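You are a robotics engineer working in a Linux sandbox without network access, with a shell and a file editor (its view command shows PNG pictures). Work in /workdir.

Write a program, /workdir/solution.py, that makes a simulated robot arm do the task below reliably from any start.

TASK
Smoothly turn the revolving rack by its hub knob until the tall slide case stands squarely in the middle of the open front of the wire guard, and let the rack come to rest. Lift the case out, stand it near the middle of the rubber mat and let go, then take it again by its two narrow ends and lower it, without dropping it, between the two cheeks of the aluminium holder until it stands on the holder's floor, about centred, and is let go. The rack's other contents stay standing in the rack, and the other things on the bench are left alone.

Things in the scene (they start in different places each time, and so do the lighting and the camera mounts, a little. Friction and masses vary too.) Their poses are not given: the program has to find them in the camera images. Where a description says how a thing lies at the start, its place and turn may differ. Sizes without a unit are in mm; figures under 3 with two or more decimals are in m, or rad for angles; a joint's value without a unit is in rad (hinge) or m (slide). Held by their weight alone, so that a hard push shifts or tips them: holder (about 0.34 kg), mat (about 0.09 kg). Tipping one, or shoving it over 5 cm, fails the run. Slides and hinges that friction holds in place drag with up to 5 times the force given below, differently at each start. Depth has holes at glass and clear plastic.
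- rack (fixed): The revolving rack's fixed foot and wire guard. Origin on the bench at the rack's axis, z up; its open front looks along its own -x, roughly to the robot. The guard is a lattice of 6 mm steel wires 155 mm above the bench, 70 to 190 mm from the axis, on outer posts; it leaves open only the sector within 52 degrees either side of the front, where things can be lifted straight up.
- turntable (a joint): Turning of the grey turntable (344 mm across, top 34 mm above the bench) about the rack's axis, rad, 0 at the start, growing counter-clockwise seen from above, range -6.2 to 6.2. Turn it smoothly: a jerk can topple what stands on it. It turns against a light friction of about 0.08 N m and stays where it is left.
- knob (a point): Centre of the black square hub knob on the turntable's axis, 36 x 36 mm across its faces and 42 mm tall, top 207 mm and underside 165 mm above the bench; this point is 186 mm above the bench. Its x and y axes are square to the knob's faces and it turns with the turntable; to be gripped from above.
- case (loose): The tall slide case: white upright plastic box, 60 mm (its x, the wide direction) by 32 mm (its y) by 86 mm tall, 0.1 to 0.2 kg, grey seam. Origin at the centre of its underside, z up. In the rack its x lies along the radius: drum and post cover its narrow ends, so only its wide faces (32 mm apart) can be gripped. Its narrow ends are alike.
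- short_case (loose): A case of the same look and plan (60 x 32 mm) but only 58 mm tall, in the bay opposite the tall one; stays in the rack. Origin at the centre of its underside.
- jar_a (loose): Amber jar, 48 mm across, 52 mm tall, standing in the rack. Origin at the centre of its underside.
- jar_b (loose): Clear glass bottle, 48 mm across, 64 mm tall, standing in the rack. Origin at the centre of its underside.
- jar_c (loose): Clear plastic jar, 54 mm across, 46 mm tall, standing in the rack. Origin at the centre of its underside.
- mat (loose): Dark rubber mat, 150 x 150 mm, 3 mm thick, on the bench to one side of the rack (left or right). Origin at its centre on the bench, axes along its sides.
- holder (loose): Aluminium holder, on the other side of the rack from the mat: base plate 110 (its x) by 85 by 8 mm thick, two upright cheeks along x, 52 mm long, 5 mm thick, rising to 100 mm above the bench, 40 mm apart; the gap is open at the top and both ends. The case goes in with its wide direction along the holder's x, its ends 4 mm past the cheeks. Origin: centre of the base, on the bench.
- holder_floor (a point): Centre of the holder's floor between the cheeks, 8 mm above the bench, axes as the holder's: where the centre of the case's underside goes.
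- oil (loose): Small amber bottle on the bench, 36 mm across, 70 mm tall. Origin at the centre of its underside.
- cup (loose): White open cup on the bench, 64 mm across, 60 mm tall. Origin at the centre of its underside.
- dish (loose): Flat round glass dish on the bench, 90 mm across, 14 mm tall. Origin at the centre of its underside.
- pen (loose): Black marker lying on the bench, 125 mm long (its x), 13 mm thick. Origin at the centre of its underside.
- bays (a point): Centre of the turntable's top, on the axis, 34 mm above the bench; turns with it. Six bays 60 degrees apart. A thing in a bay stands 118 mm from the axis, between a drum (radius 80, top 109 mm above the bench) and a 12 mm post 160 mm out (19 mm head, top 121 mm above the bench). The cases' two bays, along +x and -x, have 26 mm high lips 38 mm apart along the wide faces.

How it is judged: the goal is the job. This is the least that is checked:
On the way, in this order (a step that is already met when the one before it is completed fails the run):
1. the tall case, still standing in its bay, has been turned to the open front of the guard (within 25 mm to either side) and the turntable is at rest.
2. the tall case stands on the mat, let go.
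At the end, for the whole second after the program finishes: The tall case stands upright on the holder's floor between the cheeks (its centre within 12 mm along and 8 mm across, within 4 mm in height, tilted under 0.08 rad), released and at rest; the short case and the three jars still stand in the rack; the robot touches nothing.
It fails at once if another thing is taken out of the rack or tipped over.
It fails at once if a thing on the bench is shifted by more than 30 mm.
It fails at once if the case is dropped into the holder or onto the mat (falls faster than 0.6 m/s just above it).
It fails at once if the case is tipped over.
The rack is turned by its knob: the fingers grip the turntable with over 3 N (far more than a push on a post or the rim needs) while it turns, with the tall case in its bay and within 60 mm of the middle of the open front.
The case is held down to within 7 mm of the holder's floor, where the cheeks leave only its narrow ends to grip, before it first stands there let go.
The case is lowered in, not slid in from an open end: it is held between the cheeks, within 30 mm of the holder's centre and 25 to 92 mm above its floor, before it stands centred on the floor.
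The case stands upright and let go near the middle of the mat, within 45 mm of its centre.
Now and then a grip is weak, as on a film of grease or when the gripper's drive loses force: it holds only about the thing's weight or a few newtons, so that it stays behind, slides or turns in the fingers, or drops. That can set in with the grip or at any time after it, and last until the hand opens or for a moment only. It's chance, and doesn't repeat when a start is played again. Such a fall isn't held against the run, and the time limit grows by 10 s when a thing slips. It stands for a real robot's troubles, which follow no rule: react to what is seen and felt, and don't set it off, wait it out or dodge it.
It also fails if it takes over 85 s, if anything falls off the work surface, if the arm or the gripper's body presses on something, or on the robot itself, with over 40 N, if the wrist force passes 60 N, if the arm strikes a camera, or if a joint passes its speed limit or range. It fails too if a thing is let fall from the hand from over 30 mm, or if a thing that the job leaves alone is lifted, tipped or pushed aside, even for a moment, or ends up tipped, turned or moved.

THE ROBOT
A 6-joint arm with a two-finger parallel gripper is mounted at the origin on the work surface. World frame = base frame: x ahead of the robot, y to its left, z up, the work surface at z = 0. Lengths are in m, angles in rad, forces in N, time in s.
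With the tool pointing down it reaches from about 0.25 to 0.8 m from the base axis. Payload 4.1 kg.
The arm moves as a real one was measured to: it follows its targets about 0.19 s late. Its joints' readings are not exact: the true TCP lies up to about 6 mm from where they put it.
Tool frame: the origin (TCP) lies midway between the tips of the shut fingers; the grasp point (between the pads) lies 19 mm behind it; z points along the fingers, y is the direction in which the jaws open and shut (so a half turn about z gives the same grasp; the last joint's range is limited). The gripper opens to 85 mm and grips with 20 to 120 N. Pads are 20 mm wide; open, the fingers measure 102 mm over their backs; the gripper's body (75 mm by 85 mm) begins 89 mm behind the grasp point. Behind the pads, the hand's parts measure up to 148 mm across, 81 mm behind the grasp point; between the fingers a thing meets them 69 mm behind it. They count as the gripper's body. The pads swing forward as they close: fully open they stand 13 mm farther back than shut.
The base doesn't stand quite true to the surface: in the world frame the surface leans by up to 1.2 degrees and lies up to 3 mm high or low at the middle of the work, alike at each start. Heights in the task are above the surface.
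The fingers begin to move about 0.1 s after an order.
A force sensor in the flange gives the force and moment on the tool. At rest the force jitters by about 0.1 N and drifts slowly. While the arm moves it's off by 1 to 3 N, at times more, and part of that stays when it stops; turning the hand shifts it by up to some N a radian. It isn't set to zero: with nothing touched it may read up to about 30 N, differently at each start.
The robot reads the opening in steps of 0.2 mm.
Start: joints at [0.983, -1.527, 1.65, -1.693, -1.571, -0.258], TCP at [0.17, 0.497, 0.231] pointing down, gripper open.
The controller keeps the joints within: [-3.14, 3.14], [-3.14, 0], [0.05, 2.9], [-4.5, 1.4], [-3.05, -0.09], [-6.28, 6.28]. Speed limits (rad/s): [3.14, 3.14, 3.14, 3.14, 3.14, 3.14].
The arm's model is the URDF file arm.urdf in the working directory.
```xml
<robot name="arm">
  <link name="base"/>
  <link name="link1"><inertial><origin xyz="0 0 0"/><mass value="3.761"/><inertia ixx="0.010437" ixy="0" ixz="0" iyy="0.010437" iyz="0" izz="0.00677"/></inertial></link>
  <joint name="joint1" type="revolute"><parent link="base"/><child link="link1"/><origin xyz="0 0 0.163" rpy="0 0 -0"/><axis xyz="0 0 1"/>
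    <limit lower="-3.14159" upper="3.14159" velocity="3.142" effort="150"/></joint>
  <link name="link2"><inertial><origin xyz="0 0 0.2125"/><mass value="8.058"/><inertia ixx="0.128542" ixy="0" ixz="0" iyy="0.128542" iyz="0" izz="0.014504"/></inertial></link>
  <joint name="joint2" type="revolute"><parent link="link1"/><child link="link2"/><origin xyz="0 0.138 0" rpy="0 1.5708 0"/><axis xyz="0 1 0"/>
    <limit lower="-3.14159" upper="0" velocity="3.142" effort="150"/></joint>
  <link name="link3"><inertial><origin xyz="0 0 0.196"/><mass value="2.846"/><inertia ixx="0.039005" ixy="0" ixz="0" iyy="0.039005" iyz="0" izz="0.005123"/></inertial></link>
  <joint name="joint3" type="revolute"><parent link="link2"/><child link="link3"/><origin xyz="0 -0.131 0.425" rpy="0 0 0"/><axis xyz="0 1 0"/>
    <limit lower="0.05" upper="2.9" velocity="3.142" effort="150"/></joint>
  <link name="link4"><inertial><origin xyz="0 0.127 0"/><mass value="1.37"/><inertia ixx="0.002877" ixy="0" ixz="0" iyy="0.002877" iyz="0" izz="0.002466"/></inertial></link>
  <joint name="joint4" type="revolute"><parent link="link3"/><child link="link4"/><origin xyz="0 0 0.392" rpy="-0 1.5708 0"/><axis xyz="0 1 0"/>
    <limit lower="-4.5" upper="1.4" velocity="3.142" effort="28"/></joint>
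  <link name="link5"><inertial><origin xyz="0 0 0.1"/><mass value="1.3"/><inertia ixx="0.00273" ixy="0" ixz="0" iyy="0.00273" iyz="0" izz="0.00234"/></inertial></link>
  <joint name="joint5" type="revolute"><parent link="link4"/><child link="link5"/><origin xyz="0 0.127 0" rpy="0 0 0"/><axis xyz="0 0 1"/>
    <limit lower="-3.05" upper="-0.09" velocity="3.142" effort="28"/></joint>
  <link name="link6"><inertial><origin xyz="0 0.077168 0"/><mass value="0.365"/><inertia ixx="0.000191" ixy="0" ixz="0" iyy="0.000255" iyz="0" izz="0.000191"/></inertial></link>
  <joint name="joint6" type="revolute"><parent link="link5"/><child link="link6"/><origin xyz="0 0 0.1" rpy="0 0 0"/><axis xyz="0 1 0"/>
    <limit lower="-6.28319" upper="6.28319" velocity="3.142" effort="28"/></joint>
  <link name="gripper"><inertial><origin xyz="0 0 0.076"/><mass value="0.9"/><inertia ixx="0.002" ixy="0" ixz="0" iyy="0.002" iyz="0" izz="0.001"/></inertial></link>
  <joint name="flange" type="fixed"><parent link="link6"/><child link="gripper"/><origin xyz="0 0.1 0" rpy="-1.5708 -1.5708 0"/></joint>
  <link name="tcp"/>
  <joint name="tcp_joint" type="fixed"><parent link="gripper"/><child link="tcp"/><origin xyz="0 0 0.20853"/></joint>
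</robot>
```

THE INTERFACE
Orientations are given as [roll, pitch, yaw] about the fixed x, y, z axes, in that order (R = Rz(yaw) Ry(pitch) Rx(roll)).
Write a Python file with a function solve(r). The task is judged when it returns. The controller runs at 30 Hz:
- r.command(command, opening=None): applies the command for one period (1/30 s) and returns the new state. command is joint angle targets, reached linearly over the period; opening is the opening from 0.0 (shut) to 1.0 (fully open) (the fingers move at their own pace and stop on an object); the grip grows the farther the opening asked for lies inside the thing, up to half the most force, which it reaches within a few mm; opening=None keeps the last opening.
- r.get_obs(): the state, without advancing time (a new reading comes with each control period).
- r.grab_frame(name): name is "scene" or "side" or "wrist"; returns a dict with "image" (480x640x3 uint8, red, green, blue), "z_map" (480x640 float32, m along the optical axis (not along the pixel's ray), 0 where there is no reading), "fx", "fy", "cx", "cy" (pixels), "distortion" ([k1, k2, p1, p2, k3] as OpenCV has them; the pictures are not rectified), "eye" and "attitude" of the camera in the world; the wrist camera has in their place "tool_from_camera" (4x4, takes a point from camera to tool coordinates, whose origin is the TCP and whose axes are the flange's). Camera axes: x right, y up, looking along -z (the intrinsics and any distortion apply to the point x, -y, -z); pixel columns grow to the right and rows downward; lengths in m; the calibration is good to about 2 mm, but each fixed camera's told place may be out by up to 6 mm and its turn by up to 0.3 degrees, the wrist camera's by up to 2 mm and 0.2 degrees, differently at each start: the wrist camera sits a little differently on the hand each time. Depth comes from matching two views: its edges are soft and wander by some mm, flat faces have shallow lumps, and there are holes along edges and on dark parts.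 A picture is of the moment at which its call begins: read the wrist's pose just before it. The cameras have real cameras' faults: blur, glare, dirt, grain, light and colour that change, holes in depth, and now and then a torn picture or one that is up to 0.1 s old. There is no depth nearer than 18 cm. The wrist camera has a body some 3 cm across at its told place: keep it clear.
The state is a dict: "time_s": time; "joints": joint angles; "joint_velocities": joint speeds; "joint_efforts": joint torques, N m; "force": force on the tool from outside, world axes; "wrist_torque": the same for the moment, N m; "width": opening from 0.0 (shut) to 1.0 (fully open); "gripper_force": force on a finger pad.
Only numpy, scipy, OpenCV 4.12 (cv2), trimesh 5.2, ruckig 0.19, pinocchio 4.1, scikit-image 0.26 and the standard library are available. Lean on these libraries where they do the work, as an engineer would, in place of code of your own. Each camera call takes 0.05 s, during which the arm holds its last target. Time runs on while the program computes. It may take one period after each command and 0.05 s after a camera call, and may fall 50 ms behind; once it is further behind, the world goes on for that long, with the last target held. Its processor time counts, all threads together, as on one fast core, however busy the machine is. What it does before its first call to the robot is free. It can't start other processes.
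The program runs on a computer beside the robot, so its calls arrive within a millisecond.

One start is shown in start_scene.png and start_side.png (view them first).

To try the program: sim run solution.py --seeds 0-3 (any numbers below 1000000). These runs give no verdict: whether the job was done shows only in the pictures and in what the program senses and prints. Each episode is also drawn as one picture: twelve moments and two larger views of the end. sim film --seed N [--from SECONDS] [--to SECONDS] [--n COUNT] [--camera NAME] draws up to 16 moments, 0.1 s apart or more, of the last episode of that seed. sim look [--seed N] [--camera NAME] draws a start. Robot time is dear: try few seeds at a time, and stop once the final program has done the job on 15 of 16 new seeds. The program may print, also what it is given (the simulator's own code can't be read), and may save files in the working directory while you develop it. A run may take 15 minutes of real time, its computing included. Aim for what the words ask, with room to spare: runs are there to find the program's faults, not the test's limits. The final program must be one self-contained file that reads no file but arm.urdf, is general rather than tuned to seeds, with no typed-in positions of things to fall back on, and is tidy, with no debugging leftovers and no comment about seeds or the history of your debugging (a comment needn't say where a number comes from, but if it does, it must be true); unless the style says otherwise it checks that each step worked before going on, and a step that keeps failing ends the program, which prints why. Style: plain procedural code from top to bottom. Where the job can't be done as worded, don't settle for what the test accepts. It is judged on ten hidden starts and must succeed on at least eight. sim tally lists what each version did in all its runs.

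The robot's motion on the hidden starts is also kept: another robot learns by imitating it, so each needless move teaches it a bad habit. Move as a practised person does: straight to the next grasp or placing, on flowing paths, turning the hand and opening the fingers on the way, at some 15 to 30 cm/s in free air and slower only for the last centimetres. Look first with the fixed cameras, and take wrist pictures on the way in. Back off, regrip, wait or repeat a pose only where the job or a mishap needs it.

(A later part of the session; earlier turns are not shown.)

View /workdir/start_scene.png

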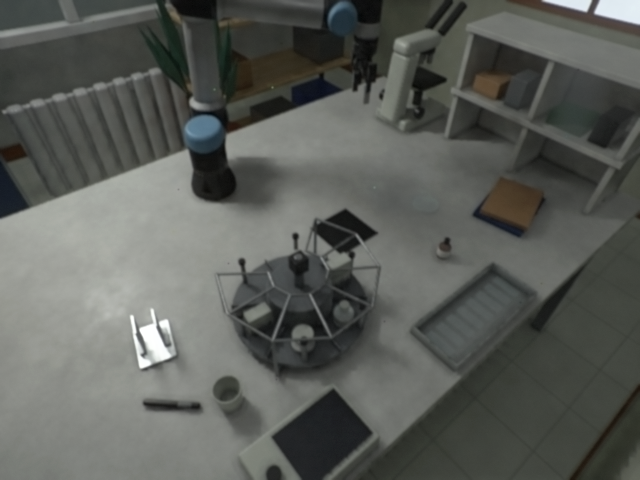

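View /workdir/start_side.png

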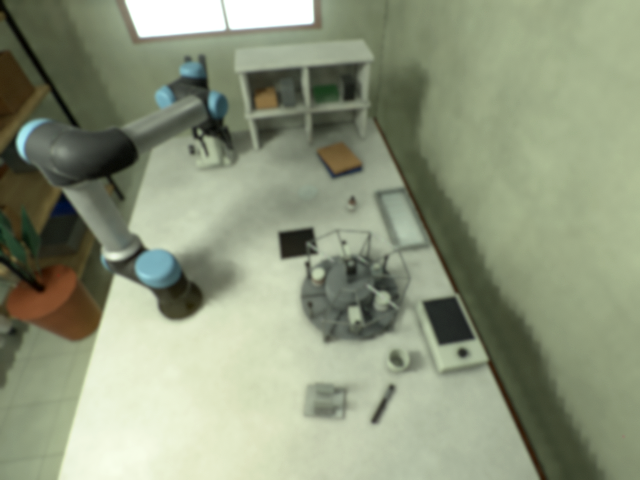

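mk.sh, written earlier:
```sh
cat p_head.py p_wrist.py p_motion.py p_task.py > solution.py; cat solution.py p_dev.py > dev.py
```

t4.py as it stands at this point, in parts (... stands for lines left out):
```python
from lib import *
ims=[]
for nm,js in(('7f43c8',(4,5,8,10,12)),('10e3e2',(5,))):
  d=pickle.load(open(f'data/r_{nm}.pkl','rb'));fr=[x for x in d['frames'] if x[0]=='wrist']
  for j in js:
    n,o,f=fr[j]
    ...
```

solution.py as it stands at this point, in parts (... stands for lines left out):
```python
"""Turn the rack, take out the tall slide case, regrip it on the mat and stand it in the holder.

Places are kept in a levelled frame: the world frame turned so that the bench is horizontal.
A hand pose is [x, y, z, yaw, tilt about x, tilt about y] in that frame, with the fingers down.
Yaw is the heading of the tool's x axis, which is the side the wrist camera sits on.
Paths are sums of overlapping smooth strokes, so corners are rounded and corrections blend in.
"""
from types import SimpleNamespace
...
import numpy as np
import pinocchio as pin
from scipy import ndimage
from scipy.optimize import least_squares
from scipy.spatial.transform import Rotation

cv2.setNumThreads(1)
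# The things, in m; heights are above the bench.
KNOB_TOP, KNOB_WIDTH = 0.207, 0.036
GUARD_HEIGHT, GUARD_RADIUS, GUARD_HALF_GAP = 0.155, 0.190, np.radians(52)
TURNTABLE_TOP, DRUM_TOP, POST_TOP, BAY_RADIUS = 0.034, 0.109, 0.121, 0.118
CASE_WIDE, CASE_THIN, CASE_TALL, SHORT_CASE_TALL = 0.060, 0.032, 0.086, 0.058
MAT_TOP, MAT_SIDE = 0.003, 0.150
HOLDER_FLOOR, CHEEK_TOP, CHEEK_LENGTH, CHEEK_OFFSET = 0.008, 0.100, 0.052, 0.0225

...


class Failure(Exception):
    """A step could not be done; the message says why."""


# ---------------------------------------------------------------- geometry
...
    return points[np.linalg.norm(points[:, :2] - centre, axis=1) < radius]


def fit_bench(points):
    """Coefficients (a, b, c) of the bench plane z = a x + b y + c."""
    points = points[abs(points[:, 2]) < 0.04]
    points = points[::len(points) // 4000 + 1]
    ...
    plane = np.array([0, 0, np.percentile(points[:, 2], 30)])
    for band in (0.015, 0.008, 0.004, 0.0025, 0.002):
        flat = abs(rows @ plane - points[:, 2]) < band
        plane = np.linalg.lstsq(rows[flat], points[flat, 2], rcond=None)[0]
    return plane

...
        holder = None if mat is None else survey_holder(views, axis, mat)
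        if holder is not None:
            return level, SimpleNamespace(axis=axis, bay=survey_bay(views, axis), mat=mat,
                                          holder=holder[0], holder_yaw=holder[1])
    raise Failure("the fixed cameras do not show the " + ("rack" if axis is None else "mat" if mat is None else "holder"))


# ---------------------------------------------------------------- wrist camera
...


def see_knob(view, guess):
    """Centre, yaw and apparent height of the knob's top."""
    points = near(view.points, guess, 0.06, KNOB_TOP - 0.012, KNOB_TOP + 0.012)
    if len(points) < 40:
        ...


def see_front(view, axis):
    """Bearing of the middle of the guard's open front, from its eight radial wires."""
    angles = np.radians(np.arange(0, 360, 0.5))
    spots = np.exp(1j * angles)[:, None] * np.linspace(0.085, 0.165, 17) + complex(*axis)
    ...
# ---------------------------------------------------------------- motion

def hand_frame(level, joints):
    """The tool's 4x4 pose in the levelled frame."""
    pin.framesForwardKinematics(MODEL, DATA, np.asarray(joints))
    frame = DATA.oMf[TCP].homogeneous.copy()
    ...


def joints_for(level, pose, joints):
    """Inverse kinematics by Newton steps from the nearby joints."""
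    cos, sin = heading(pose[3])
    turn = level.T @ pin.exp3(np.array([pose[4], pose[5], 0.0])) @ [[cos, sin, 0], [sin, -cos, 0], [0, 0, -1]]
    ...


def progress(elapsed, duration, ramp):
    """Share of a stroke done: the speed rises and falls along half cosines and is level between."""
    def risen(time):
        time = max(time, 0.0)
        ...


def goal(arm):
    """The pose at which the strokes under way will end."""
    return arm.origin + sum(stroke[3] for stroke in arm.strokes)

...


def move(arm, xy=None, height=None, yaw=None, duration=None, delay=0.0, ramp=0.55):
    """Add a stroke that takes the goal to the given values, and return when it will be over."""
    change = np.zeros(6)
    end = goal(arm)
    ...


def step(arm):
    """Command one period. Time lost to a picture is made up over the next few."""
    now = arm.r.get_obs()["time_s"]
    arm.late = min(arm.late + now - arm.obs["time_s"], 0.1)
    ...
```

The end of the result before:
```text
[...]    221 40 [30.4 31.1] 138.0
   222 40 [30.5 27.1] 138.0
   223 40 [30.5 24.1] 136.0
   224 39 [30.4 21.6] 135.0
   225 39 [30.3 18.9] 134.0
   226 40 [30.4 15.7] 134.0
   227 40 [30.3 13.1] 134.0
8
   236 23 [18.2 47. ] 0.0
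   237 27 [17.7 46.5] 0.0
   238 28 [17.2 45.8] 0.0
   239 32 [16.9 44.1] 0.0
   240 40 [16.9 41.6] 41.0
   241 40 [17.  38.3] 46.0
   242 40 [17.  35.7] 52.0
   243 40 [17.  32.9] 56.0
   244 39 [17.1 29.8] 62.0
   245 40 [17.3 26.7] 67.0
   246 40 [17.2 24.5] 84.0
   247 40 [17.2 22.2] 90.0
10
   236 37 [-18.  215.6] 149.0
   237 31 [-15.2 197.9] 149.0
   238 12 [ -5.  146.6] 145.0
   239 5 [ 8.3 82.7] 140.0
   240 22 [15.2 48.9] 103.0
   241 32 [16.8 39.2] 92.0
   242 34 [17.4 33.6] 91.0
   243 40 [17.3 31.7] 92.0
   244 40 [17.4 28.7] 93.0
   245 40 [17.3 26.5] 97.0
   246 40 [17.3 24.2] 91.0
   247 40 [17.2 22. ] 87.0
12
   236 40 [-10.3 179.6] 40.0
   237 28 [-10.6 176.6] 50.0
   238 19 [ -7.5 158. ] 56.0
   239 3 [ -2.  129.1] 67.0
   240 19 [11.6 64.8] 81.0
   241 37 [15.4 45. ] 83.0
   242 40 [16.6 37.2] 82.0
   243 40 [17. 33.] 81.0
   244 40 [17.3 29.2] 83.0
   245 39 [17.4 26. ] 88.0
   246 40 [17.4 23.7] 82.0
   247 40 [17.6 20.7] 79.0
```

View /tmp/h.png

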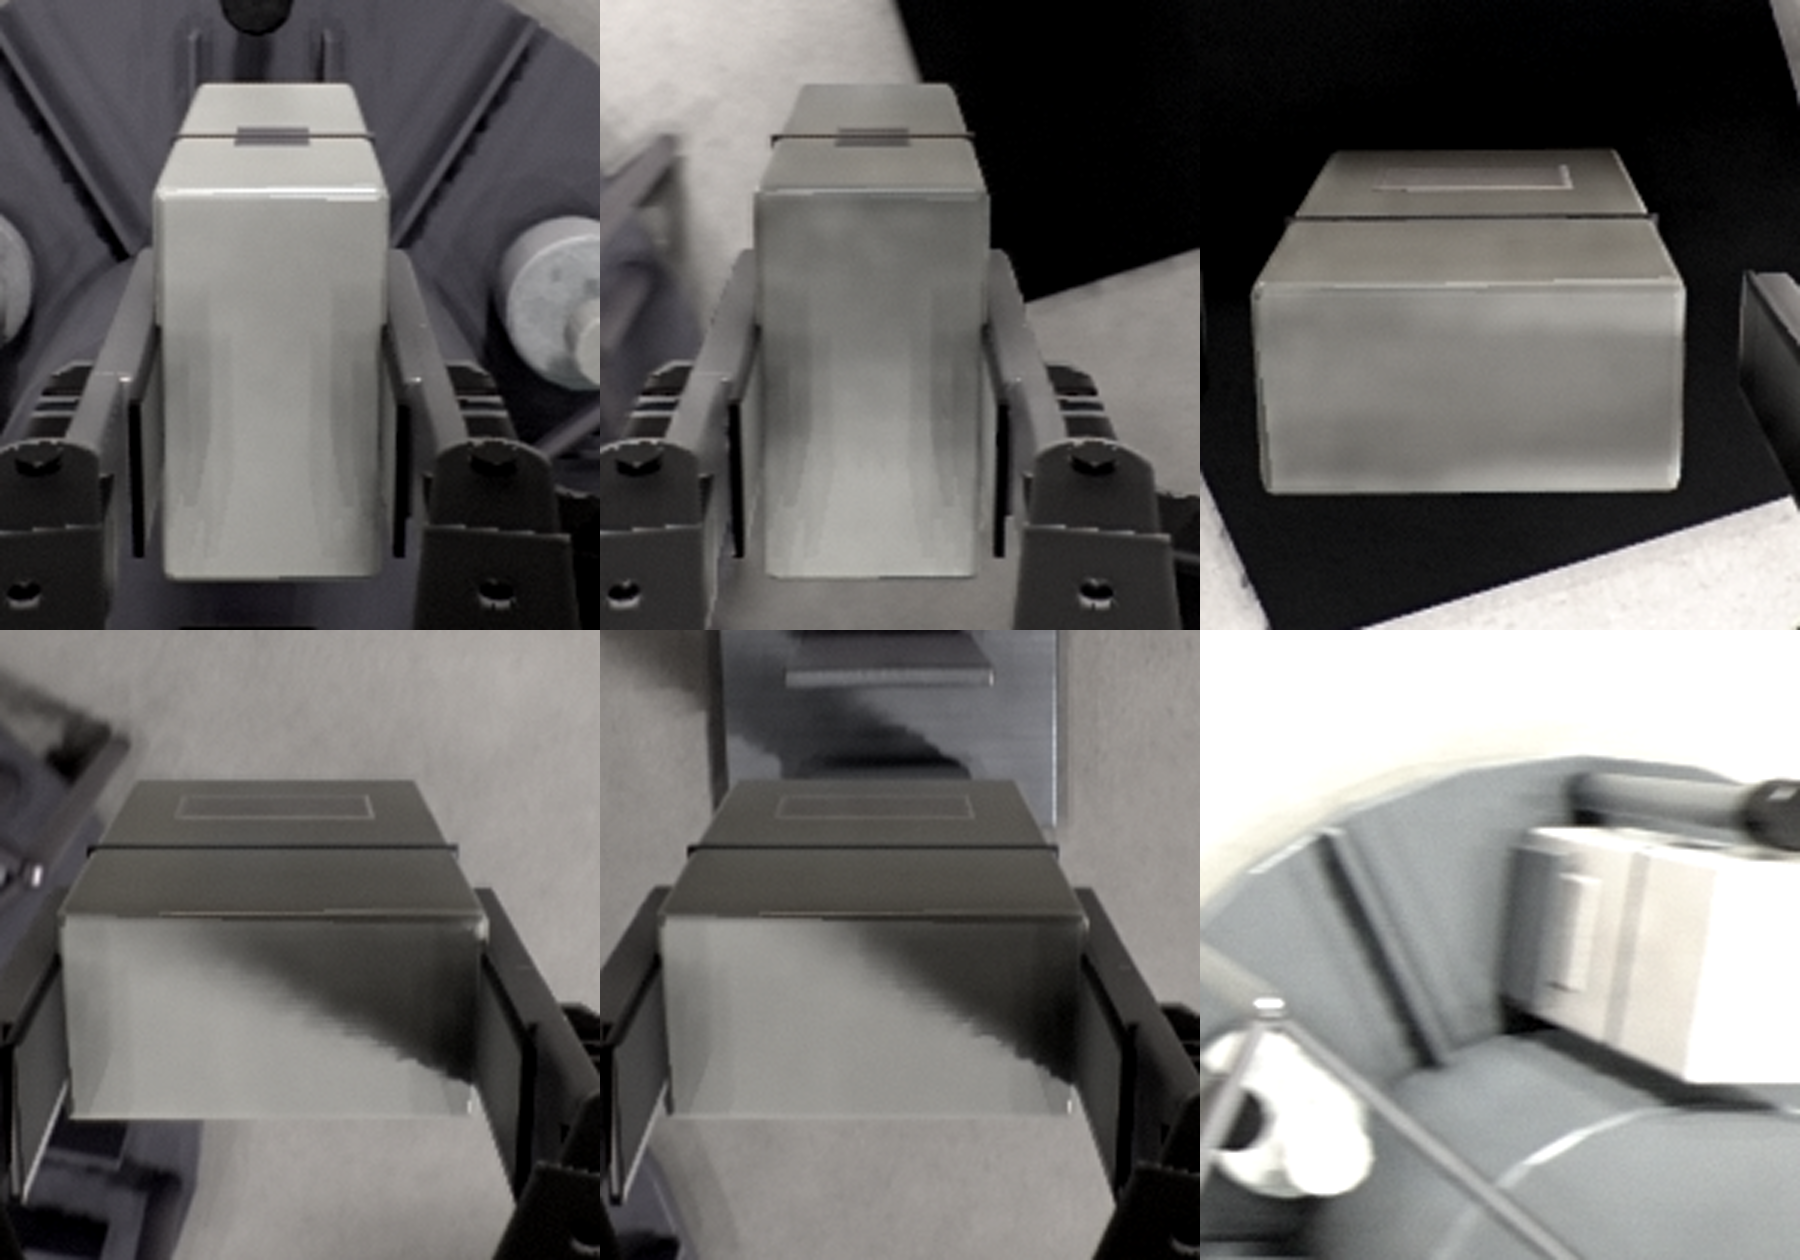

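```bash
cd /workdir; python - <<'E'
s=open('p_head.py').read()
s=s.replace("from scipy.optimize import least_squares\n","")
s=s.replace("""A hand pose is [x, y, z, yaw, tilt about x, tilt about y] in that frame, with the fingers down.
Yaw is the heading of the tool's x axis, which is the side the wrist camera sits on.
""","""A hand pose is [x, y, z, yaw, lean, tilt about x, tilt about y] in that frame, fingers down.
Yaw is the heading of the tool's x axis, which is the side the wrist camera sits on; lean is a
turn about the line of the jaws; the small tilt makes up for the errors of the joint readings.
""")
a=s.index("TURNTABLE_TOP, DRUM_TOP");b=s.index("MODEL = ")
s=s[:a]+'''TURNTABLE_TOP, TURNTABLE_RADIUS, BAY_RADIUS = 0.034, 0.172, 0.118
CASE_WIDE, CASE_THIN, CASE_TALL, SHORT_CASE_TALL = 0.060, 0.032, 0.086, 0.058
MAT_TOP, MAT_SIDE = 0.003, 0.150
HOLDER_FLOOR, CHEEK_TOP, CHEEK_LENGTH, CHEEK_OFFSET = 0.008, 0.100, 0.052, 0.0225

# The robot and its pace.
PERIOD, LAG = 1 / 30, 0.19
SPEED, TURN_RATE, RACK_RATE, TOUCH_SPEED = 0.27, 1.8, 0.9, 0.018
FULL_OPENING, NARROW_OPENING, FINGER_SPEED = 0.085, 0.060, 0.15
SQUEEZE = 0.0015            # asked for inside a thing; gives about 25 N
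FIRM_GRIP = 13.0            # pad force under which a grip counts as weak
WRIST_RANGE = 6.0           # of the last joint, with room for corrections
KNOB_GRIP_HEIGHT = 0.171
GRIP_HEIGHT = 0.042         # TCP above the underside of the standing case
CARRY_HEIGHT = 0.150        # underside of the carried case: over the posts and the cheeks
TRIES = 4

'''+s[b:]
s=s.replace('''    """A step could not be done; the message says why."""
''','''    """The job cannot go on; the message says why."""


class Mishap(Failure):
    """A step went wrong in a way that a fresh look and another try may mend."""
''')
s=s.replace('''def fit_bench(points):
    """Coefficients (a, b, c) of the bench plane z = a x + b y + c."""''','''def fit_bench(points):
    """Coefficients (a, b, c) of the bench plane z = a x + b y + c, or None if too little of it is seen."""''')
s=s.replace('''        plane = np.linalg.lstsq(rows[flat]''','''        if flat.sum() < 100:
            return None
        plane = np.linalg.lstsq(rows[flat]''')
s=s.replace('''    raise Failure("the fixed cameras do not show the " + ("rack" if axis is None else "mat" if mat is None else "holder"))
''','''    missing = "rack" if axis is None else "mat" if mat is None else "holder"
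    raise Failure(f"the fixed cameras do not show the {missing}")
''')
s=s.replace("holder=holder[0], holder_yaw=holder[1])","holder=holder[0], holder_yaw=holder[1], front=None)")
open('p_head.py','w').write(s)
E
cat > p_wrist.py <<'E'

# ---------------------------------------------------------------- wrist camera

def wrist_view(arm):
    """A wrist picture, levelled on the bench it shows; None if it does not show the bench.

    The joint readings are not exact, so the view also tells the arm where the bench seems to be at
    this place (floor) and what tilt stands the hand square on it. A picture can be a little old,
    so that is believed only while the hand is not rising or sinking fast.
    """
    obs = arm.r.get_obs()
    hand = hand_frame(arm.level, obs["joints"])
    frame = dict(arm.r.grab_frame("wrist"))
    frame["z_map"] = frame["z_map"] * arm.depth_scale
    camera, tcp = hand @ frame["tool_from_camera"], hand[:3, 3]
    points = depth_points("wrist", frame, camera[:3, :3], camera[:3, 3])
    plane = fit_bench(points[::5])
    if plane is None or abs(plane[:2]).max() > 0.04:
        return None
    floor = plane @ [tcp[0], tcp[1], 1]
    if abs(arm.target[2] - tcp[2]) < 0.02 * LAG:
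        arm.floor, arm.tilt = floor, np.array([plane[1], -plane[0]])
    square = levelling(plane)
    shift = tcp - [0, 0, floor] - square @ tcp
    return SimpleNamespace(frame=frame, points=points @ square.T + shift,
                           turn=square @ camera[:3, :3], eye=square @ camera[:3, 3] + shift)


def look(arm, see, *hints, pictures=2):
    """What see finds in a wrist view, or None; a picture that shows nothing is taken again."""
    for count in range(pictures):
        if count:
            step(arm)
        view = wrist_view(arm)
        found = None if view is None else see(view, *hints)
        if found is not None:
            return found
    return None


def fit_top(points, length, width, slack):
    """Centre and yaw of a rectangular top of known size among points, or None."""
    if len(points) < 40:
        return None
    cells = ((points[:, :2] - points[:, :2].min(axis=0)) / 0.002).astype(int)
    mask = np.zeros(cells.max(axis=0) + 1, bool)
    mask[tuple(cells.T)] = True
    labels = ndimage.label(ndimage.binary_dilation(mask))[0][tuple(cells.T)]
    counts = np.bincount(labels)
    for label in np.argsort(-counts)[:(counts >= 40).sum()]:
        centre, size, degrees = cv2.minAreaRect((points[labels == label, :2] * 1000).astype("f4"))
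        if abs(max(size) / 1000 - length) < slack and abs(min(size) / 1000 - width) < slack:
            return np.array(centre) / 1000, np.radians(degrees + (90 if size[1] > size[0] else 0))
    return None


def see_knob(view, guess):
    """Centre, yaw and apparent height of the knob's top."""
    points = near(view.points, guess, 0.06, KNOB_TOP - 0.012, KNOB_TOP + 0.012)
    if len(points) < 40:
        return None
    top = np.median(points[:, 2])
    found = fit_top(points[abs(points[:, 2] - top) < 0.003], KNOB_WIDTH, KNOB_WIDTH, 0.005)
    return None if found is None else (*found, top)


def see_front(view, axis):
    """Bearing of the middle of the guard's open front, from its eight radial wires."""
    angles = np.radians(np.arange(0, 360, 0.5))
    spots = np.exp(1j * angles)[:, None] * np.linspace(0.085, 0.165, 17) + complex(*axis)
    seen = height_seen(view, np.dstack([spots.real, spots.imag, np.full(spots.shape, GUARD_HEIGHT)]))
    wire = (abs(seen - GUARD_HEIGHT) < 0.012).mean(axis=1) - (seen < GUARD_HEIGHT - 0.02).mean(axis=1)
    wire = ndimage.gaussian_filter1d(wire, 1.5, mode="wrap")
    spokes = np.linspace(GUARD_HALF_GAP, 2 * np.pi - GUARD_HALF_GAP, 8)
    score = sum(np.roll(wire, -round(spoke / angles[1])) for spoke in spokes)
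    score[abs(wrap(angles - bearing(-axis))) > np.pi / 3] = -1
    return angles[score.argmax()] if score.max() > 0.6 else None


def bay_tops(view, axis):
    """Points as high as the tall case's top, between the drum and the posts."""
    top = TURNTABLE_TOP + CASE_TALL
    points = near(view.points, axis, 0.149, top - 0.005, top + 0.005)
    return points[np.linalg.norm(points[:, :2] - axis, axis=1) > 0.083]


def see_bay(view, axis):
    """Bearing of the tall case from the axis; wires may hide part of it."""
    points = bay_tops(view, axis)
    if len(points) < 80:
        return None
    rough = bearing(densest(points, 0.025) - axis)
    along, across = local(points, axis, rough)
    across = across[(along > 0) & (abs(across) < 0.026)]
    return rough + np.percentile(across, [3, 97]).mean() / BAY_RADIUS if len(across) >= 80 else None


def see_rack(view, guess):
    """The knob, the open front and the tall case together."""
    knob = see_knob(view, guess)
    if knob is None:
        return None
    front, bay = see_front(view, knob[0]), see_bay(view, knob[0])
    if front is None or bay is None:
        return None
    return SimpleNamespace(axis=knob[0], front=front, bay=bay + wrap(knob[1] - bay, np.pi / 2),
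                           scale=KNOB_TOP / knob[2], range=view.eye[2])


def see_holder(view, centre, yaw):
    """Centre and yaw of the holder from the tops of its cheeks. The held case may hide the far one."""
    points = near(view.points, centre, 0.065, CHEEK_TOP - 0.004, CHEEK_TOP + 0.005)
    if len(points) < 30:
        return None
    rough, yaw = match_cheeks(points, centre, yaw + np.arange(-0.6, 0.6, 0.04))
    along, across = local(points, rough, yaw)
    on_cheek = abs(abs(across) - CHEEK_OFFSET) < 0.005
    along, across = along[on_cheek], across[on_cheek]
    if len(along) < 30:
        return None
    first, last = np.percentile(along, [2, 98])
    if abs(last - first - CHEEK_LENGTH) > 0.012:
        return None
    middle = (first + last) / 2
    slope, side = np.polyfit(along - middle, across - np.sign(across) * CHEEK_OFFSET, 1)
    centre = rough + middle * heading(yaw) + side * heading(yaw + np.pi / 2)
    yaw += slope
    if min((across > 0).mean(), (across < 0).mean()) < 0.15:
        cheek = centre + np.sign(np.median(across)) * CHEEK_OFFSET * heading(yaw + np.pi / 2)
        towards_camera = np.sign(view.turn[:2, 1] @ heading(yaw + np.pi / 2))
        centre = cheek - towards_camera * CHEEK_OFFSET * heading(yaw + np.pi / 2)
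    return centre, yaw


def see_between_fingers(view, half_depth):
    """How the upright case sits in the hand, from the face it turns to the camera.

    Gives its offset along the tool's x, its slope, and how far its underside lies past the TCP.
    """
    mount = view.frame["tool_from_camera"]
    points = depth_points("wrist", view.frame, mount[:3, :3], mount[:3, 3])
    x, y, z = points.T
    face = points[(abs(y) < 0.012) & (z > 0.002) & (z < 0.030) & (abs(x - half_depth) < 0.014)]
    for _ in range(2):
        if len(face) < 25:
            return None
        slope, front = np.polyfit(face[:, 2], face[:, 0], 1)
        face = face[abs(front + slope * face[:, 2] - face[:, 0]) < 0.0015]
    if abs(slope) < 0.07:
        slope, front = 0.0, np.median(face[:, 0])
    y, z = np.meshgrid(np.linspace(-0.011, 0.011, 23), np.arange(0.02, 0.1, 0.001))
    columns, rows, depth = project(view.frame, mount[:3, :3], mount[:3, 3], np.dstack([front + slope * z, y, z]))
    on_face = (abs(sample(view.frame["z_map"], columns, rows) - depth) < 0.014).mean(axis=1)
    soft_edge = 0.008
    hang = z[np.cumsum(on_face - 0.4).argmax(), 0] + soft_edge
    return SimpleNamespace(offset=front - half_depth, slope=slope, hang=hang)


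def standing_case(centre, yaw, base, view=None):
    """A record of the case standing on a surface at height base, its wide direction along yaw."""
    return SimpleNamespace(upright=True, centre=centre, yaw=yaw, base=base, view=view)


def see_case_in_bay(view, axis):
    found = fit_top(bay_tops(view, axis), CASE_WIDE, CASE_THIN, 0.009)
    return None if found is None else standing_case(*found, TURNTABLE_TOP)


def see_case_in_holder(view, centre, yaw):
    top = HOLDER_FLOOR + CASE_TALL
    along, across = local(near(view.points, centre, 0.07, top - 0.004, top + 0.004), centre, yaw)
    along = along[abs(across) < 0.012]
    if len(along) < 60:
        return None
    first, last = np.percentile(along, [1, 99])
    if abs(last - first - CASE_WIDE) > 0.014:
        return None
    return standing_case(centre + (first + last) / 2 * heading(yaw), yaw, HOLDER_FLOOR)


def seam_side(view, centre, yaw, height):
    """+1 if the seam of the lying case, which is nearer its top, lies towards yaw; else -1."""
    along, across = np.meshgrid(np.arange(-0.034, 0.0341, 0.0005), np.linspace(-0.012, 0.012, 25))
    xy = centre + along[..., None] * heading(yaw) + across[..., None] * heading(yaw + np.pi / 2)
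    columns, rows, _ = project(view.frame, view.turn, view.eye, np.dstack([xy, np.full(along.shape, height)]))
    shade = sample(view.frame["image"], columns, rows).mean(axis=(0, 2))
    dip = ndimage.grey_closing(shade, 15) - shade
    return np.sign(along[0, np.argmax(dip * (abs(abs(along[0]) - SEAM_HEIGHT + CASE_TALL / 2) < 0.006))])


def see_loose_case(view, scene):
    """The case wherever it has come down: in the holder, in the rack, or standing or lying on the bench."""
    found = see_case_in_holder(view, scene.holder, scene.holder_yaw) or see_case_in_bay(view, scene.axis)
    if found is not None:
        return found
    points = view.points[np.linalg.norm(view.points[:, :2] - scene.axis, axis=1) > TURNTABLE_RADIUS + 0.004]
    for length, width, height in ((CASE_WIDE, CASE_THIN, CASE_TALL), (CASE_TALL, CASE_WIDE, CASE_THIN),
                                  (CASE_TALL, CASE_THIN, CASE_WIDE)):
        slab = points[abs(points[:, 2] - height - MAT_TOP / 2) < 0.006]
        found = fit_top(slab, length, width, 0.009)
        if found is None or len(near(slab, found[0], 0.015, 0, 1)) < 15:
            continue
        centre, yaw = found
        top = np.median(near(slab, centre, 0.015, 0, 1)[:, 2])
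        if height == CASE_TALL:
            return standing_case(centre, yaw, top - height, view)
        return SimpleNamespace(upright=False, centre=centre, base=top - height, view=view, width=width, height=height,
                               yaw=yaw if seam_side(view, centre, yaw, top) > 0 else yaw + np.pi)
    return None


def room_for_hand(case, yaw, height):
    """Whether the open hand can come down over the case to height, by the view the case was found in."""
    if case.view is None:
        return True
    points = near(case.view.points, case.centre, 0.1, height, KNOB_TOP)
    along, across = np.abs(local(points, case.centre, yaw))
    fingers = (along < 0.014) & (across > 0.038) & (across < 0.054)
    links = (along < 0.04) & (across < 0.076) & (points[:, 2] > height + 0.06)
    return (fingers | links).sum() < 25

E
sed -i 's/^MAT_TOP, MAT_SIDE/SEAM_HEIGHT = 0.059\nMAT_TOP, MAT_SIDE/' p_head.py
cat > p_motion.py <<'E'

# ---------------------------------------------------------------- motion

def hand_frame(level, joints):
    """The tool's 4x4 pose in the levelled frame."""
    pin.framesForwardKinematics(MODEL, DATA, np.asarray(joints))
    frame = DATA.oMf[TCP].homogeneous.copy()
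    frame[:3] = level @ frame[:3]
    return frame


def joints_for(level, pose, joints):
    """Inverse kinematics by Newton steps from the nearby joints."""
    cos, sin = heading(pose[3])
    down = np.array([[cos, sin, 0], [sin, -cos, 0], [0, 0, -1]])
    turn = level.T @ pin.exp3(np.array([pose[5], pose[6], 0.0])) @ down @ pin.exp3(np.array([0.0, pose[4], 0.0]))
    place = level.T @ pose[:3]
    for _ in range(4):
        pin.framesForwardKinematics(MODEL, DATA, joints)
        tool = DATA.oMf[TCP]
        error = np.r_[place - tool.translation, pin.log3(turn @ tool.rotation.T)]
        jacobian = pin.computeFrameJacobian(MODEL, DATA, joints, TCP, pin.LOCAL_WORLD_ALIGNED)
        joints = joints + np.linalg.solve(jacobian, error)
    return joints


def start_arm(r, level):
    """The record of the arm's path, its hand and what it holds."""
    obs = r.get_obs()
    frame = hand_frame(level, obs["joints"])
    pose = np.r_[frame[:3, 3], bearing(frame[:, 0]), 0.0, frame[1, 2], -frame[0, 2]]
    return SimpleNamespace(r=r, level=level, obs=obs, joints=np.array(obs["joints"]),
                           origin=pose, target=pose, strokes=[], clock=0.0, late=0.0,
                           floor=0.0, tilt=np.zeros(2), depth_scale=1.0,
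                           opening=FULL_OPENING, held=None, weak_for=0, slid=False, hang=0.0, offset=0.0, slope=0.0)


def progress(elapsed, duration, ramp):
    """Share of a stroke done: the speed rises and falls along half cosines and is level between."""
    def risen(time):
        time = max(time, 0.0)
        return time - ramp / 2 if time > ramp else time / 2 - ramp / (2 * np.pi) * np.sin(np.pi * time / ramp)
    return (risen(elapsed) - risen(elapsed - duration + ramp)) / (duration - ramp)


def pose_at(arm, time):
    return arm.origin + sum(change * progress(time - start, duration, ramp)
                            for start, duration, ramp, change in arm.strokes)


def goal(arm):
    """The pose at which the strokes under way will end."""
    return arm.origin + sum(change for *_, change in arm.strokes)


def hand_height(arm):
    """Measured height of the TCP above the bench."""
    return hand_frame(arm.level, arm.obs["joints"])[2, 3] - arm.floor


def gap(arm):
    return arm.obs["width"] * FULL_OPENING


def stroke_time(distance, angle=0.0, speed=SPEED, ramp=RAMP):
    cruise = max(distance / speed, angle / TURN_RATE)
    return cruise + ramp if cruise > ramp else max(2 * np.sqrt(cruise * ramp), 0.25)


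def move(arm, xy=None, height=None, yaw=None, lean=None, duration=None, delay=0.0, speed=SPEED, ramp=RAMP):
    """Add a stroke that takes the goal to the given values, and return when it will be over."""
    start = goal(arm)
    end = start.copy()
    if xy is not None:
        end[:2] = xy
    if height is not None:
        end[2] = height + arm.floor
    if yaw is not None:
        end[3] = yaw
    if lean is not None:
        end[4] = lean
    end[5:] = arm.tilt
    change = end - start
    if duration is None:
        duration = stroke_time(np.linalg.norm(change[:3]), abs(change[3]) + 2.5 * abs(change[4]), speed, ramp)
    arm.strokes.append((arm.clock + delay, duration, min(ramp, duration / 2), change))
    return arm.clock + delay + duration


def brake(arm, ramp=0.3):
    """Replace the strokes under way by a smooth stop, and return when it will be over."""
    change = (pose_at(arm, arm.clock + PERIOD) - arm.target) / PERIOD * ramp
    arm.origin, arm.strokes = arm.target - change / 2, [(arm.clock - ramp, 2 * ramp, ramp, change)]
    return arm.clock + ramp


def step(arm):
    """Command one period. Time lost to a picture is made up over the next few."""
    arm.late = min(arm.late + arm.r.get_obs()["time_s"] - arm.obs["time_s"], 0.1)
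    catch_up = min(arm.late, PERIOD / 2)
    arm.late -= catch_up
    arm.clock += PERIOD + catch_up
    arm.origin = arm.origin + sum(s[3] for s in arm.strokes if arm.clock >= s[0] + s[1])
    arm.strokes = [s for s in arm.strokes if arm.clock < s[0] + s[1]]
    arm.target = pose_at(arm, arm.clock)
    arm.joints = joints_for(arm.level, arm.target, arm.joints)
    arm.obs = arm.r.command(arm.joints, arm.opening / FULL_OPENING)
    if arm.held is not None:
        feel_grip(arm)


def feel_grip(arm):
    """Follow the grip on the case: squeeze when it weakens, and notice when the case is gone."""
    if arm.obs["gripper_force"] > FIRM_GRIP:
        arm.slid |= arm.weak_for > 0
        arm.weak_for, arm.opening = 0, arm.held - SQUEEZE
        return
    arm.weak_for += 1
    arm.opening = arm.held - 3 * SQUEEZE
    if arm.obs["gripper_force"] < 1 and gap(arm) < arm.held - 2 * SQUEEZE:
        arm.held = None
        raise Mishap("the case slipped out of the fingers")


def run(arm, until):
    while arm.clock < until:
        step(arm)


def run_until_touch(arm, until, force):
    """Go on with a descent; stop and return True if the hand is pushed up by force.

    The arm trails its target, so on a touch the target is briefly put as far behind as it was ahead.
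    """
    free = arm.obs["force"][2]
    while arm.clock < until and not arm.slid:
        step(arm)
        if arm.obs["force"][2] - free > force:
            height = hand_height(arm) + arm.floor
            arm.origin, arm.strokes = arm.target.copy(), []
            arm.origin[2] = height + np.clip(height - arm.target[2], 0, 0.01)
            step(arm)
            step(arm)
            arm.origin[2] = height
            return True
        free += 0.1 * (arm.obs["force"][2] - free)
    return False


def nearest_yaw(arm, yaw, period, xy, spare=0.0):
    """Of yaw and its equals, the one nearest the hand's that the last joint can reach at xy."""
    now = goal(arm)[3]
    yaws = now + wrap(yaw - now, period) + period * np.arange(-2, 3)
    joint = arm.joints[5] + bearing(xy) - bearing(arm.target) - (yaws - arm.target[3])
    return min(yaws[abs(joint) < WRIST_RANGE - spare], key=lambda value: abs(value - now))

E
sed -i 's/^PERIOD, LAG = 1 \/ 30, 0.19/PERIOD, LAG, RAMP = 1 \/ 30, 0.19, 0.55/' p_head.py
cat > p_task.py <<'E'

# ---------------------------------------------------------------- the hand's skills

def close_on(arm, size):
    """Grip a thing of this size, opening and closing again if the grip is weak."""
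    for _ in range(TRIES):
        arm.opening = size - SQUEEZE
        deadline, firm_for = arm.clock + (gap(arm) - size) / FINGER_SPEED + 0.45, 0
        while arm.clock < deadline:
            step(arm)
            firm = arm.obs["gripper_force"] > FIRM_GRIP and abs(gap(arm) - size) < 0.004
            firm_for = firm_for + 1 if firm else 0
            if firm_for == 3:
                return
        if arm.obs["gripper_force"] < 0.5:
            raise Mishap("the fingers closed on nothing")
        print("The grip is weak or askew: gripping again.")
        let_go(arm, min(size + 0.024, FULL_OPENING))
        run(arm, arm.clock + 0.15)
    raise Failure("no firm grip")


def let_go(arm, opening):
    """Open the fingers; returns as soon as they are off the thing."""
    arm.held, arm.slid, arm.opening = None, False, opening
    start = gap(arm)
    for _ in range(30):
        step(arm)
        if gap(arm) > min(start + 0.008, opening - 0.002):
            return
    raise Failure("the fingers do not open")


def reach_down(arm, centre, height, yaw, clear):
    """Bring the open hand over centre and down to height; the descent begins once it is within clear."""
    across = move(arm, centre, yaw=yaw, lean=0.0)
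    while arm.clock < across and (np.linalg.norm(arm.target[:2] - centre) > clear or abs(arm.target[3] - yaw) > 0.3):
        step(arm)
    if run_until_touch(arm, max(across, move(arm, height=height, speed=0.22)) + 0.03, 10):
        raise Mishap("the fingers met something on the way down")


def lift(arm, size, base, hang, height):
    """Grip the case and raise its underside to height; returns just before it gets there."""
    close_on(arm, size)
    arm.held, arm.weak_for, arm.hang, arm.offset, arm.slope = size, 0, hang, 0.0, 0.0
    end = move(arm, height=height + hang)
    while arm.clock < end - 0.3:
        step(arm)
        if arm.weak_for > 3:
            brake(arm)
            lower(arm, base, speed=0.15)
            let_go(arm, FULL_OPENING)
            raise Mishap("the grip went weak, so the case was put back")


def check_case_in_hand(view, arm):
    """Note how the upright case now sits in the hand; a slide under 4 mm is lost in the noise."""
    seat = see_between_fingers(view, (CASE_WIDE + CASE_THIN - arm.held) / 2)
    if seat is not None:
        arm.offset, arm.slope, arm.slid = seat.offset, seat.slope, False
        if seat.hang > arm.hang + 0.004:
            arm.hang = seat.hang
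    return seat


def carry(arm, scene, xy, yaw):
    """Start across to xy on a path bowed just enough to pass the guard; returns when it will be over."""
    start, outward = goal(arm), heading(scene.front)
    duration = stroke_time(1.05 * np.linalg.norm(xy - start[:2]), abs(yaw - start[3]))
    times, ramp = np.linspace(0, duration, 25), min(RAMP, duration / 2)
    line = start[:2] + np.outer([progress(time, duration, ramp) for time in times], xy - start[:2])
    swell = np.outer([progress(min(time, duration - time), duration / 2, duration / 4) for time in times], outward)
    guard = scene.axis + GUARD_RADIUS * heading(scene.front + np.linspace(GUARD_HALF_GAP, 2 * np.pi - GUARD_HALF_GAP)).T
    for bow in np.arange(0, 0.13, 0.01):
        path = line + bow * swell
        from_guard = np.linalg.norm(path[:, None] - guard, axis=2).min(axis=1)
        from_axis = np.linalg.norm(path - scene.axis, axis=1)
        if (from_guard.min() > min(0.065, from_guard[0] - 0.005, from_guard[-1] - 0.005)
                and from_axis.min() > min(TURNTABLE_RADIUS + 0.05, from_axis[0] - 0.005)):
            break
    move(arm, start[:2] + bow * outward, duration=duration / 2, ramp=duration / 4)
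    move(arm, start[:2], duration=duration / 2, ramp=duration / 4, delay=duration / 2)
    return move(arm, xy, yaw=yaw, duration=duration)


def lower(arm, base, speed=SPEED):
    """Lower the held case to a surface, slowly for the last centimetre, until it is felt to touch.

    Returns how far above the surface its underside was expected to be when the descent ended.
    """
    for _ in range(TRIES):
        arm.slid = False
        near_end = move(arm, height=base + arm.hang + 0.012, speed=speed)
        end = move(arm, height=base + arm.hang - 0.005, duration=0.017 / TOUCH_SPEED + 0.2, ramp=0.2,
                   delay=max(near_end - arm.clock - 0.3, 0))
        if run_until_touch(arm, near_end, 6) or run_until_touch(arm, end + LAG, 3.5) or not arm.slid:
            return hand_height(arm) - arm.hang - base
        if hand_height(arm) - arm.hang - base < 0.012:
            arm.hang = hand_height(arm) - base - 0.012
            arm.origin, arm.strokes = arm.target.copy(), []
        else:
            run(arm, brake(arm, 0.2))
            look(arm, check_case_in_hand, arm)
    raise Failure("the case keeps sliding in the fingers")


# ---------------------------------------------------------------- the steps of the job

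def reach_knob(arm, scene):
    """Come down around the knob with the camera on the side of the tall case."""
    yaw = wrap(scene.bay)
    run(arm, move(arm, scene.axis, 0.31, yaw) - 0.1)
    for _ in range(TRIES):
        rack = look(arm, see_rack, scene.axis)
        if rack is not None:
            break
        yaw = wrap(yaw + np.pi / 2)
        run(arm, move(arm, yaw=yaw) + LAG)
    else:
        raise Failure("the wrist camera does not show the knob, the guard and the tall case")
    arm.depth_scale = rack.scale
    arm.floor -= rack.range * (rack.scale - 1)
    scene.axis, scene.front = rack.axis, rack.front
    yaw = scene.front - wrap(scene.front - rack.bay)
    yaw = goal(arm)[3] + wrap(yaw - goal(arm)[3])
    aligned = move(arm, scene.axis, yaw=yaw, ramp=0.3)
    run(arm, aligned - 0.5)
    down = move(arm, height=KNOB_GRIP_HEIGHT, duration=1.3)
    run(arm, max(aligned + 0.25, down - 0.7))
    knob = look(arm, see_knob, scene.axis)
    if knob is not None:
        scene.axis = knob[0]
        move(arm, scene.axis, yaw=yaw + wrap(knob[1] - yaw, np.pi / 2), duration=0.4)
    arm.opening = NARROW_OPENING
    if run_until_touch(arm, down + 0.03, 10):
        raise Failure("the fingers met something on the way down to the knob")


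def turn_rack(arm, scene):
    """Turn the tall case to the middle of the open front, let go of the knob and return the case."""
    bay = goal(arm)[3]
    close_on(arm, KNOB_WIDTH)
    for _ in range(TRIES + 1):
        turn = wrap(scene.front - bay)
        end = move(arm, yaw=goal(arm)[3] + turn, duration=abs(turn) / RACK_RATE + 0.7, ramp=0.7)
        while arm.clock < end and gap(arm) < KNOB_WIDTH + 0.004:
            step(arm)
        run(arm, brake(arm, 0.5) + LAG if arm.strokes else end + 0.3)
        case = look(arm, see_case_in_bay, scene.axis)
        bay = look(arm, see_bay, scene.axis) if case is None else bearing(case.centre - scene.axis)
        if bay is None:
            raise Failure("the tall case is out of sight after turning the rack")
        if case is not None and abs(wrap(bay - scene.front)) < 0.05:
            let_go(arm, NARROW_OPENING)
            return case
        if arm.obs["gripper_force"] < FIRM_GRIP or gap(arm) > KNOB_WIDTH + 0.001:
            print("The knob slipped in the fingers: gripping it again.")
            let_go(arm, NARROW_OPENING + 0.01)
            run(arm, move(arm, yaw=goal(arm)[3] + wrap(bay - goal(arm)[3])) + 0.05)
            close_on(arm, KNOB_WIDTH)
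    raise Failure("the tall case does not come to the open front")


def bring_to_mat(arm, scene, case):
    """Take the standing case by its wide faces and stand it on the mat; the open hand stays around it."""
    yaw = nearest_yaw(arm, case.yaw, np.pi, scene.mat)
    if not room_for_hand(case, yaw, case.base + GRIP_HEIGHT):
        raise Failure("there is no room for the hand around the case")
    arm.opening = NARROW_OPENING
    reach_down(arm, case.centre, case.base + GRIP_HEIGHT, yaw, clear=0.04)
    lift(arm, CASE_THIN, case.base, GRIP_HEIGHT, CARRY_HEIGHT)
    run(arm, arm.clock + 0.1)
    run(arm, carry(arm, scene, scene.mat, yaw) - 0.45)
    look(arm, check_case_in_hand, arm)
    move(arm, lean=-arm.slope)
    if lower(arm, MAT_TOP) > 0.05:
        raise Failure("the case met something above the mat")
    let_go(arm, FULL_OPENING)
    seat = look(arm, see_between_fingers, CASE_WIDE / 2, pictures=3)
    if seat is None:
        raise Mishap("the case does not stand where it was put on the mat")
    return standing_case(goal(arm)[:2] + seat.offset * heading(yaw), yaw, MAT_TOP)


def stand_up(arm, scene, case):
    """Lay the fallen case on the mat, take it again with the hand leaning over its top end, and right it."""
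    yaw = nearest_yaw(arm, case.yaw, np.pi, case.centre)
    top_side = np.sign(np.cos(yaw - case.yaw))
    hang = max(case.height - 0.032, 0.006)
    if not room_for_hand(case, yaw, case.base + hang + 0.008):
        raise Failure("there is no room for the hand around the fallen case")
    reach_down(arm, case.centre, case.base + hang, yaw, clear=0.01)
    lift(arm, case.width, case.base, hang, CARRY_HEIGHT + 0.02)
    # The hand leans first to one side and then to the other of the way that leads off from rack and base.
    away = bearing(heading(bearing(scene.mat)) + heading(bearing(scene.mat - scene.axis)))
    choices = [(nearest_yaw(arm, away + swing + yaw - case.yaw, 2 * np.pi, scene.mat, spare=1.5), swing)
               for swing in (-np.pi / 3, np.pi / 3)]
    yaw, swing = min(choices, key=lambda choice: abs(choice[0] - yaw))
    run(arm, arm.clock + 0.1)
    run(arm, carry(arm, scene, scene.mat, yaw) - 0.3)
    wrist_view(arm)
    lower(arm, MAT_TOP)
    let_go(arm, FULL_OPENING)
    run(arm, move(arm, height=MAT_TOP + case.height / 2, lean=-top_side * np.pi / 4) + 0.1)
    lift(arm, case.width, MAT_TOP, case.height / 2, MAT_TOP + 0.04)
    yaw += swing
    run(arm, move(arm, yaw=yaw, lean=top_side * np.pi / 4) - 0.2)
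    arm.hang = CASE_TALL / 2
    lower(arm, MAT_TOP)
    let_go(arm, FULL_OPENING)
    run(arm, move(arm, height=MAT_TOP + GRIP_HEIGHT, lean=0.0) + LAG)
    seat = look(arm, see_between_fingers, case.height / 2, pictures=3)
    if seat is None or abs(seat.slope) > 0.15:
        raise Mishap("the case did not stay upright")
    wide = yaw if case.width == CASE_THIN else yaw + np.pi / 2
    return standing_case(goal(arm)[:2] + seat.offset * heading(yaw), wide, MAT_TOP)


def take_by_ends(arm, scene, case):
    """Grip the case by its narrow ends and lift it; returns the yaw for the holder.

    The camera is to lead the way there, unless the last joint cannot turn that far.
    """
    now = goal(arm)[3]
    yaw = nearest_yaw(arm, scene.holder_yaw + np.pi / 2, np.pi, scene.holder)
    route = scene.holder - case.centre
    if np.linalg.norm(route) > 0.2 and route @ heading(yaw) < 0:
        leading = nearest_yaw(arm, yaw + np.pi, 2 * np.pi, scene.holder)
        yaw = leading if abs(leading - now) < np.pi else yaw
    halfway = (now + yaw) / 2
    grip_yaw = halfway + wrap(case.yaw + np.pi / 2 - halfway, np.pi)
    arm.opening = FULL_OPENING
    reach_down(arm, case.centre, case.base + GRIP_HEIGHT, grip_yaw, clear=0.02)
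    lift(arm, CASE_WIDE, case.base, GRIP_HEIGHT, CARRY_HEIGHT)
    return yaw


def see_holder_and_case(view, arm, scene):
    check_case_in_hand(view, arm)
    return see_holder(view, scene.holder, scene.holder_yaw)


def aim_at_holder(arm, scene, pictures):
    """Look, and steer the case over the gap; returns the size of the correction and when it will be made."""
    found = look(arm, see_holder_and_case, arm, scene, pictures=pictures)
    if found is None:
        return None
    scene.holder, scene.holder_yaw = found
    before = goal(arm)
    yaw = before[3] + wrap(scene.holder_yaw + np.pi / 2 - before[3], np.pi)
    xy = scene.holder - arm.offset * heading(yaw)
    across = abs((xy - before[:2]) @ heading(yaw)) + abs(yaw - before[3]) * CHEEK_LENGTH / 2
    return across, move(arm, xy, yaw=yaw, lean=-arm.slope, ramp=0.4, speed=0.15)


def put_in_holder(arm, scene, yaw):
    """Carry the case to the holder, line it up over the gap, lower it to the floor and let go."""
    run(arm, arm.clock + 0.05)
    end = carry(arm, scene, scene.holder, yaw)
    run(arm, end - 0.5)
    aim_at_holder(arm, scene, pictures=1)
    run(arm, end - 0.2)
    move(arm, height=CHEEK_TOP + 0.02 + arm.hang, duration=0.75)
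    run(arm, end + 0.27)
    for _ in range(2 * TRIES):
        aim = aim_at_holder(arm, scene, pictures=2)
        if aim is None:
            back = scene.holder - 0.05 * heading(goal(arm)[3])
            run(arm, move(arm, back, CARRY_HEIGHT + arm.hang) + 0.3)
        elif aim[0] > 0.004:
            run(arm, aim[1] + 0.2)
        elif lower(arm, HOLDER_FLOOR, speed=0.09) < 0.05:
            break
        else:
            print("The case met a cheek: lining it up again.")
            run(arm, move(arm, height=CHEEK_TOP + 0.03 + arm.hang) + 0.3)
    else:
        raise Failure("the case cannot be lined up with the holder")
    let_go(arm, FULL_OPENING)
    run(arm, move(arm, height=0.18) + 0.1)
    case = look(arm, see_case_in_holder, scene.holder, scene.holder_yaw, pictures=3)
    if case is None or np.linalg.norm(case.centre - scene.holder) > 0.009:
        raise Mishap("the case does not stand centred in the holder")


def find_case(arm, scene):
    """After a mishap: rise with the hand open and look for the case below, then farther around."""
    arm.opening, arm.slid = FULL_OPENING, False
    brake(arm)
    place, ahead = goal(arm)[:2], heading(goal(arm)[3])
    risen = move(arm, height=0.22, lean=0.0)
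    run(arm, risen - 0.5)
    for shift, height in ((-0.03, 0.22), (-0.15, 0.3), (0.1, 0.3)):
        xy = place + shift * ahead
        xy *= max(1, 0.28 / np.linalg.norm(xy))
        run(arm, max(risen, move(arm, xy, height)) + 0.25)
        case = look(arm, see_loose_case, scene)
        if case is not None:
            return case
    raise Failure("the case is not found standing or lying where it can be taken")


def deliver(arm, scene, case):
    """From the rack by way of the mat to the holder, taking up again wherever a mishap leaves the case."""
    stood_on_mat = False
    for _ in range(TRIES + 1):
        try:
            if not case.upright:
                case = stand_up(arm, scene, case)
            elif (not (stood_on_mat or np.linalg.norm(case.centre - scene.mat) < 0.025)
                  or case.base == TURNTABLE_TOP
                  or not room_for_hand(case, case.yaw + np.pi / 2, case.base + GRIP_HEIGHT)):
                case = bring_to_mat(arm, scene, case)
            stood_on_mat = True
            put_in_holder(arm, scene, take_by_ends(arm, scene, case))
            return
        except Mishap as mishap:
            print(f"Mishap: {mishap}.")
            case = find_case(arm, scene)
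    raise Failure("too many mishaps")


def solve(r):
    try:
        level, scene = survey(r)
        arm = start_arm(r, level)
        reach_knob(arm, scene)
        case = turn_rack(arm, scene)
        deliver(arm, scene, case)
        print("Done: the case stands in the holder.")
    except Failure as reason:
        print(f"Stopped: {reason}.")
E
sh mk.sh
cat > t5.py <<'E'
import pickle,time,sys
exec(open('solution.py').read())
np.set_printoptions(precision=4,suppress=True,linewidth=200)
class R:
    def __init__(s,d): s.d=d
    def grab_frame(s,n): return dict(s.f) if n=='wrist' else [x for x in s.d['frames'] if x[0]==n][0][2]
    def get_obs(s): return s.o
for nm in('7f43c8','10e3e2'):
  d=pickle.load(open(f'data/r_{nm}.pkl','rb'));r=R(d);L,w=survey(r);fr=[x for x in d['frames'] if x[0]=='wrist']
  r.o=fr[0][1];arm=start_arm(r,L);print(w)
  for j,(n,r.o,r.f) in enumerate(fr):
    v=wrist_view(arm)
    if j==0: k=see_rack(v,w.axis);print(k);arm.depth_scale=k.scale;w.axis=k.axis
    if j in(2,4): c=see_case_in_bay(v,w.axis);print(j,c,see_bay(v,w.axis))
    if 3<=j<15: print(j,see_between_fingers(v,.03 if j<8 else .016))
    if j>=10: print('    ',see_holder(v,w.holder,w.holder_yaw))
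    if j==15: print(see_case_in_holder(v,w.holder,w.holder_yaw))
    if j==8 and nm[0]=='7':
      m=r.f['tool_from_camera'];z=np.arange(-.03,.04,.001);u,vv,_=project(r.f,m[:3,:3],m[:3,3],np.c_[z*0+.017,z*0+.02,z]);g=r.f['image'][vv.round().astype(int),u.round().astype(int)].mean(1);print('seam',[(round(48-a*1e3),round(b)) for a,b in zip(z,g)][12:32])
E
python t5.py
```

```text
namespace(axis=array([ 0.5209, -0.0948]), bay=np.float64(1.0471975511965976), mat=array([0.37 , 0.205]), holder=array([ 0.3554, -0.382 ]), holder_yaw=np.float64(0.2617993877991494), front=None)
namespace(axis=array([ 0.5241, -0.0968]), front=np.float64(3.1852258848896513), bay=np.float64(1.0794886457299175), scale=np.float64(1.002452595580326), range=np.float64(0.4937240954019034))
2 namespace(upright=True, centre=array([ 0.406 , -0.0985]), yaw=np.float64(0.025901879794975453), base=0.034, view=None) -3.1243199123091543
3 None
4 None None
4 namespace(offset=np.float64(0.0004338419298353796), slope=0.0, hang=np.float64(0.04700000000000002))
5 namespace(offset=np.float64(0.00024716469510611266), slope=0.0, hang=np.float64(0.04800000000000002))
6 namespace(offset=np.float64(0.0003365142747482758), slope=0.0, hang=np.float64(0.06800000000000003))
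7 namespace(offset=np.float64(0.0004729423686879661), slope=0.0, hang=np.float64(0.05400000000000003))
8 namespace(offset=np.float64(0.0008298517396679722), slope=0.0, hang=np.float64(0.06900000000000003))
seam [(66, 119), (65, 119), (64, 119), (63, 122), (62, 122), (61, 119), (60, 121), (59, 121), (58, 121), (57, 121), (56, 47), (55, 47), (54, 61), (53, 115), (52, 115), (51, 112), (50, 112), (49, 112), (48, 112), (47, 111)]
9 namespace(offset=np.float64(0.0009683560695536858), slope=0.0, hang=np.float64(0.06900000000000003))
10 namespace(offset=np.float64(0.0006067028577794696), slope=0.0, hang=np.float64(0.04900000000000002))
     (array([ 0.3577, -0.381 ]), np.float64(0.2871644889978311))
11 namespace(offset=np.float64(0.0007722569100574173), slope=0.0, hang=np.float64(0.04800000000000002))
     (array([ 0.3572, -0.3823]), np.float64(0.2976607563434429))
12 namespace(offset=np.float64(0.0008762472446832321), slope=0.0, hang=np.float64(0.04800000000000002))
     (array([ 0.3563, -0.3829]), np.float64(0.2814846153159231))
13 namespace(offset=np.float64(0.0005614909462533547), slope=0.0, hang=np.float64(0.04900000000000002))
     (array([ 0.3576, -0.3829]), np.float64(0.28439391144873377))
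14 namespace(offset=np.float64(0.0007205977081368997), slope=0.0, hang=np.float64(0.04800000000000002))
     (array([ 0.357 , -0.3829]), np.float64(0.29695637871815816))
     (array([ 0.3562, -0.3829]), np.float64(0.2832013798555928))
namespace(upright=True, centre=array([ 0.3574, -0.3815]), yaw=np.float64(0.2617993877991494), base=0.008, view=None)
namespace(axis=array([ 0.5842, -0.1093]), bay=np.float64(4.869468613064179), mat=array([ 0.415, -0.415]), holder=array([0.4292, 0.2096]), holder_yaw=np.float64(0.47123889803846897), front=None)
namespace(axis=array([ 0.5895, -0.1117]), front=np.float64(2.9583330821303884), bay=np.float64(-1.3877362593906524), scale=np.float64(1.0024926648368846), range=np.float64(0.4910545857880555))
2 namespace(upright=True, centre=array([ 0.4744, -0.0917]), yaw=np.float64(2.9712556718458347), base=0.034, view=None) 2.9722576499681748
3 None
4 namespace(upright=True, centre=array([ 0.4729, -0.0911]), yaw=np.float64(3.0098508681535354), base=0.034, view=None) 2.9653116689844583
4 None
5 None
6 None
7 None
8 None
9 None
10 None
     (array([0.4334, 0.2104]), np.float64(0.45472485599675583))
11 None
     (array([0.4342, 0.2119]), np.float64(0.4658949776535074))
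12 None
     (array([0.4336, 0.2119]), np.float64(0.47817982784755086))
13 None
     (array([0.4327, 0.2116]), np.float64(0.45900855311054434))
14 None
     (array([0.433 , 0.2116]), np.float64(0.45846431496019974))
     (array([0.4354, 0.2131]), np.float64(0.4549709959215906))
None
```

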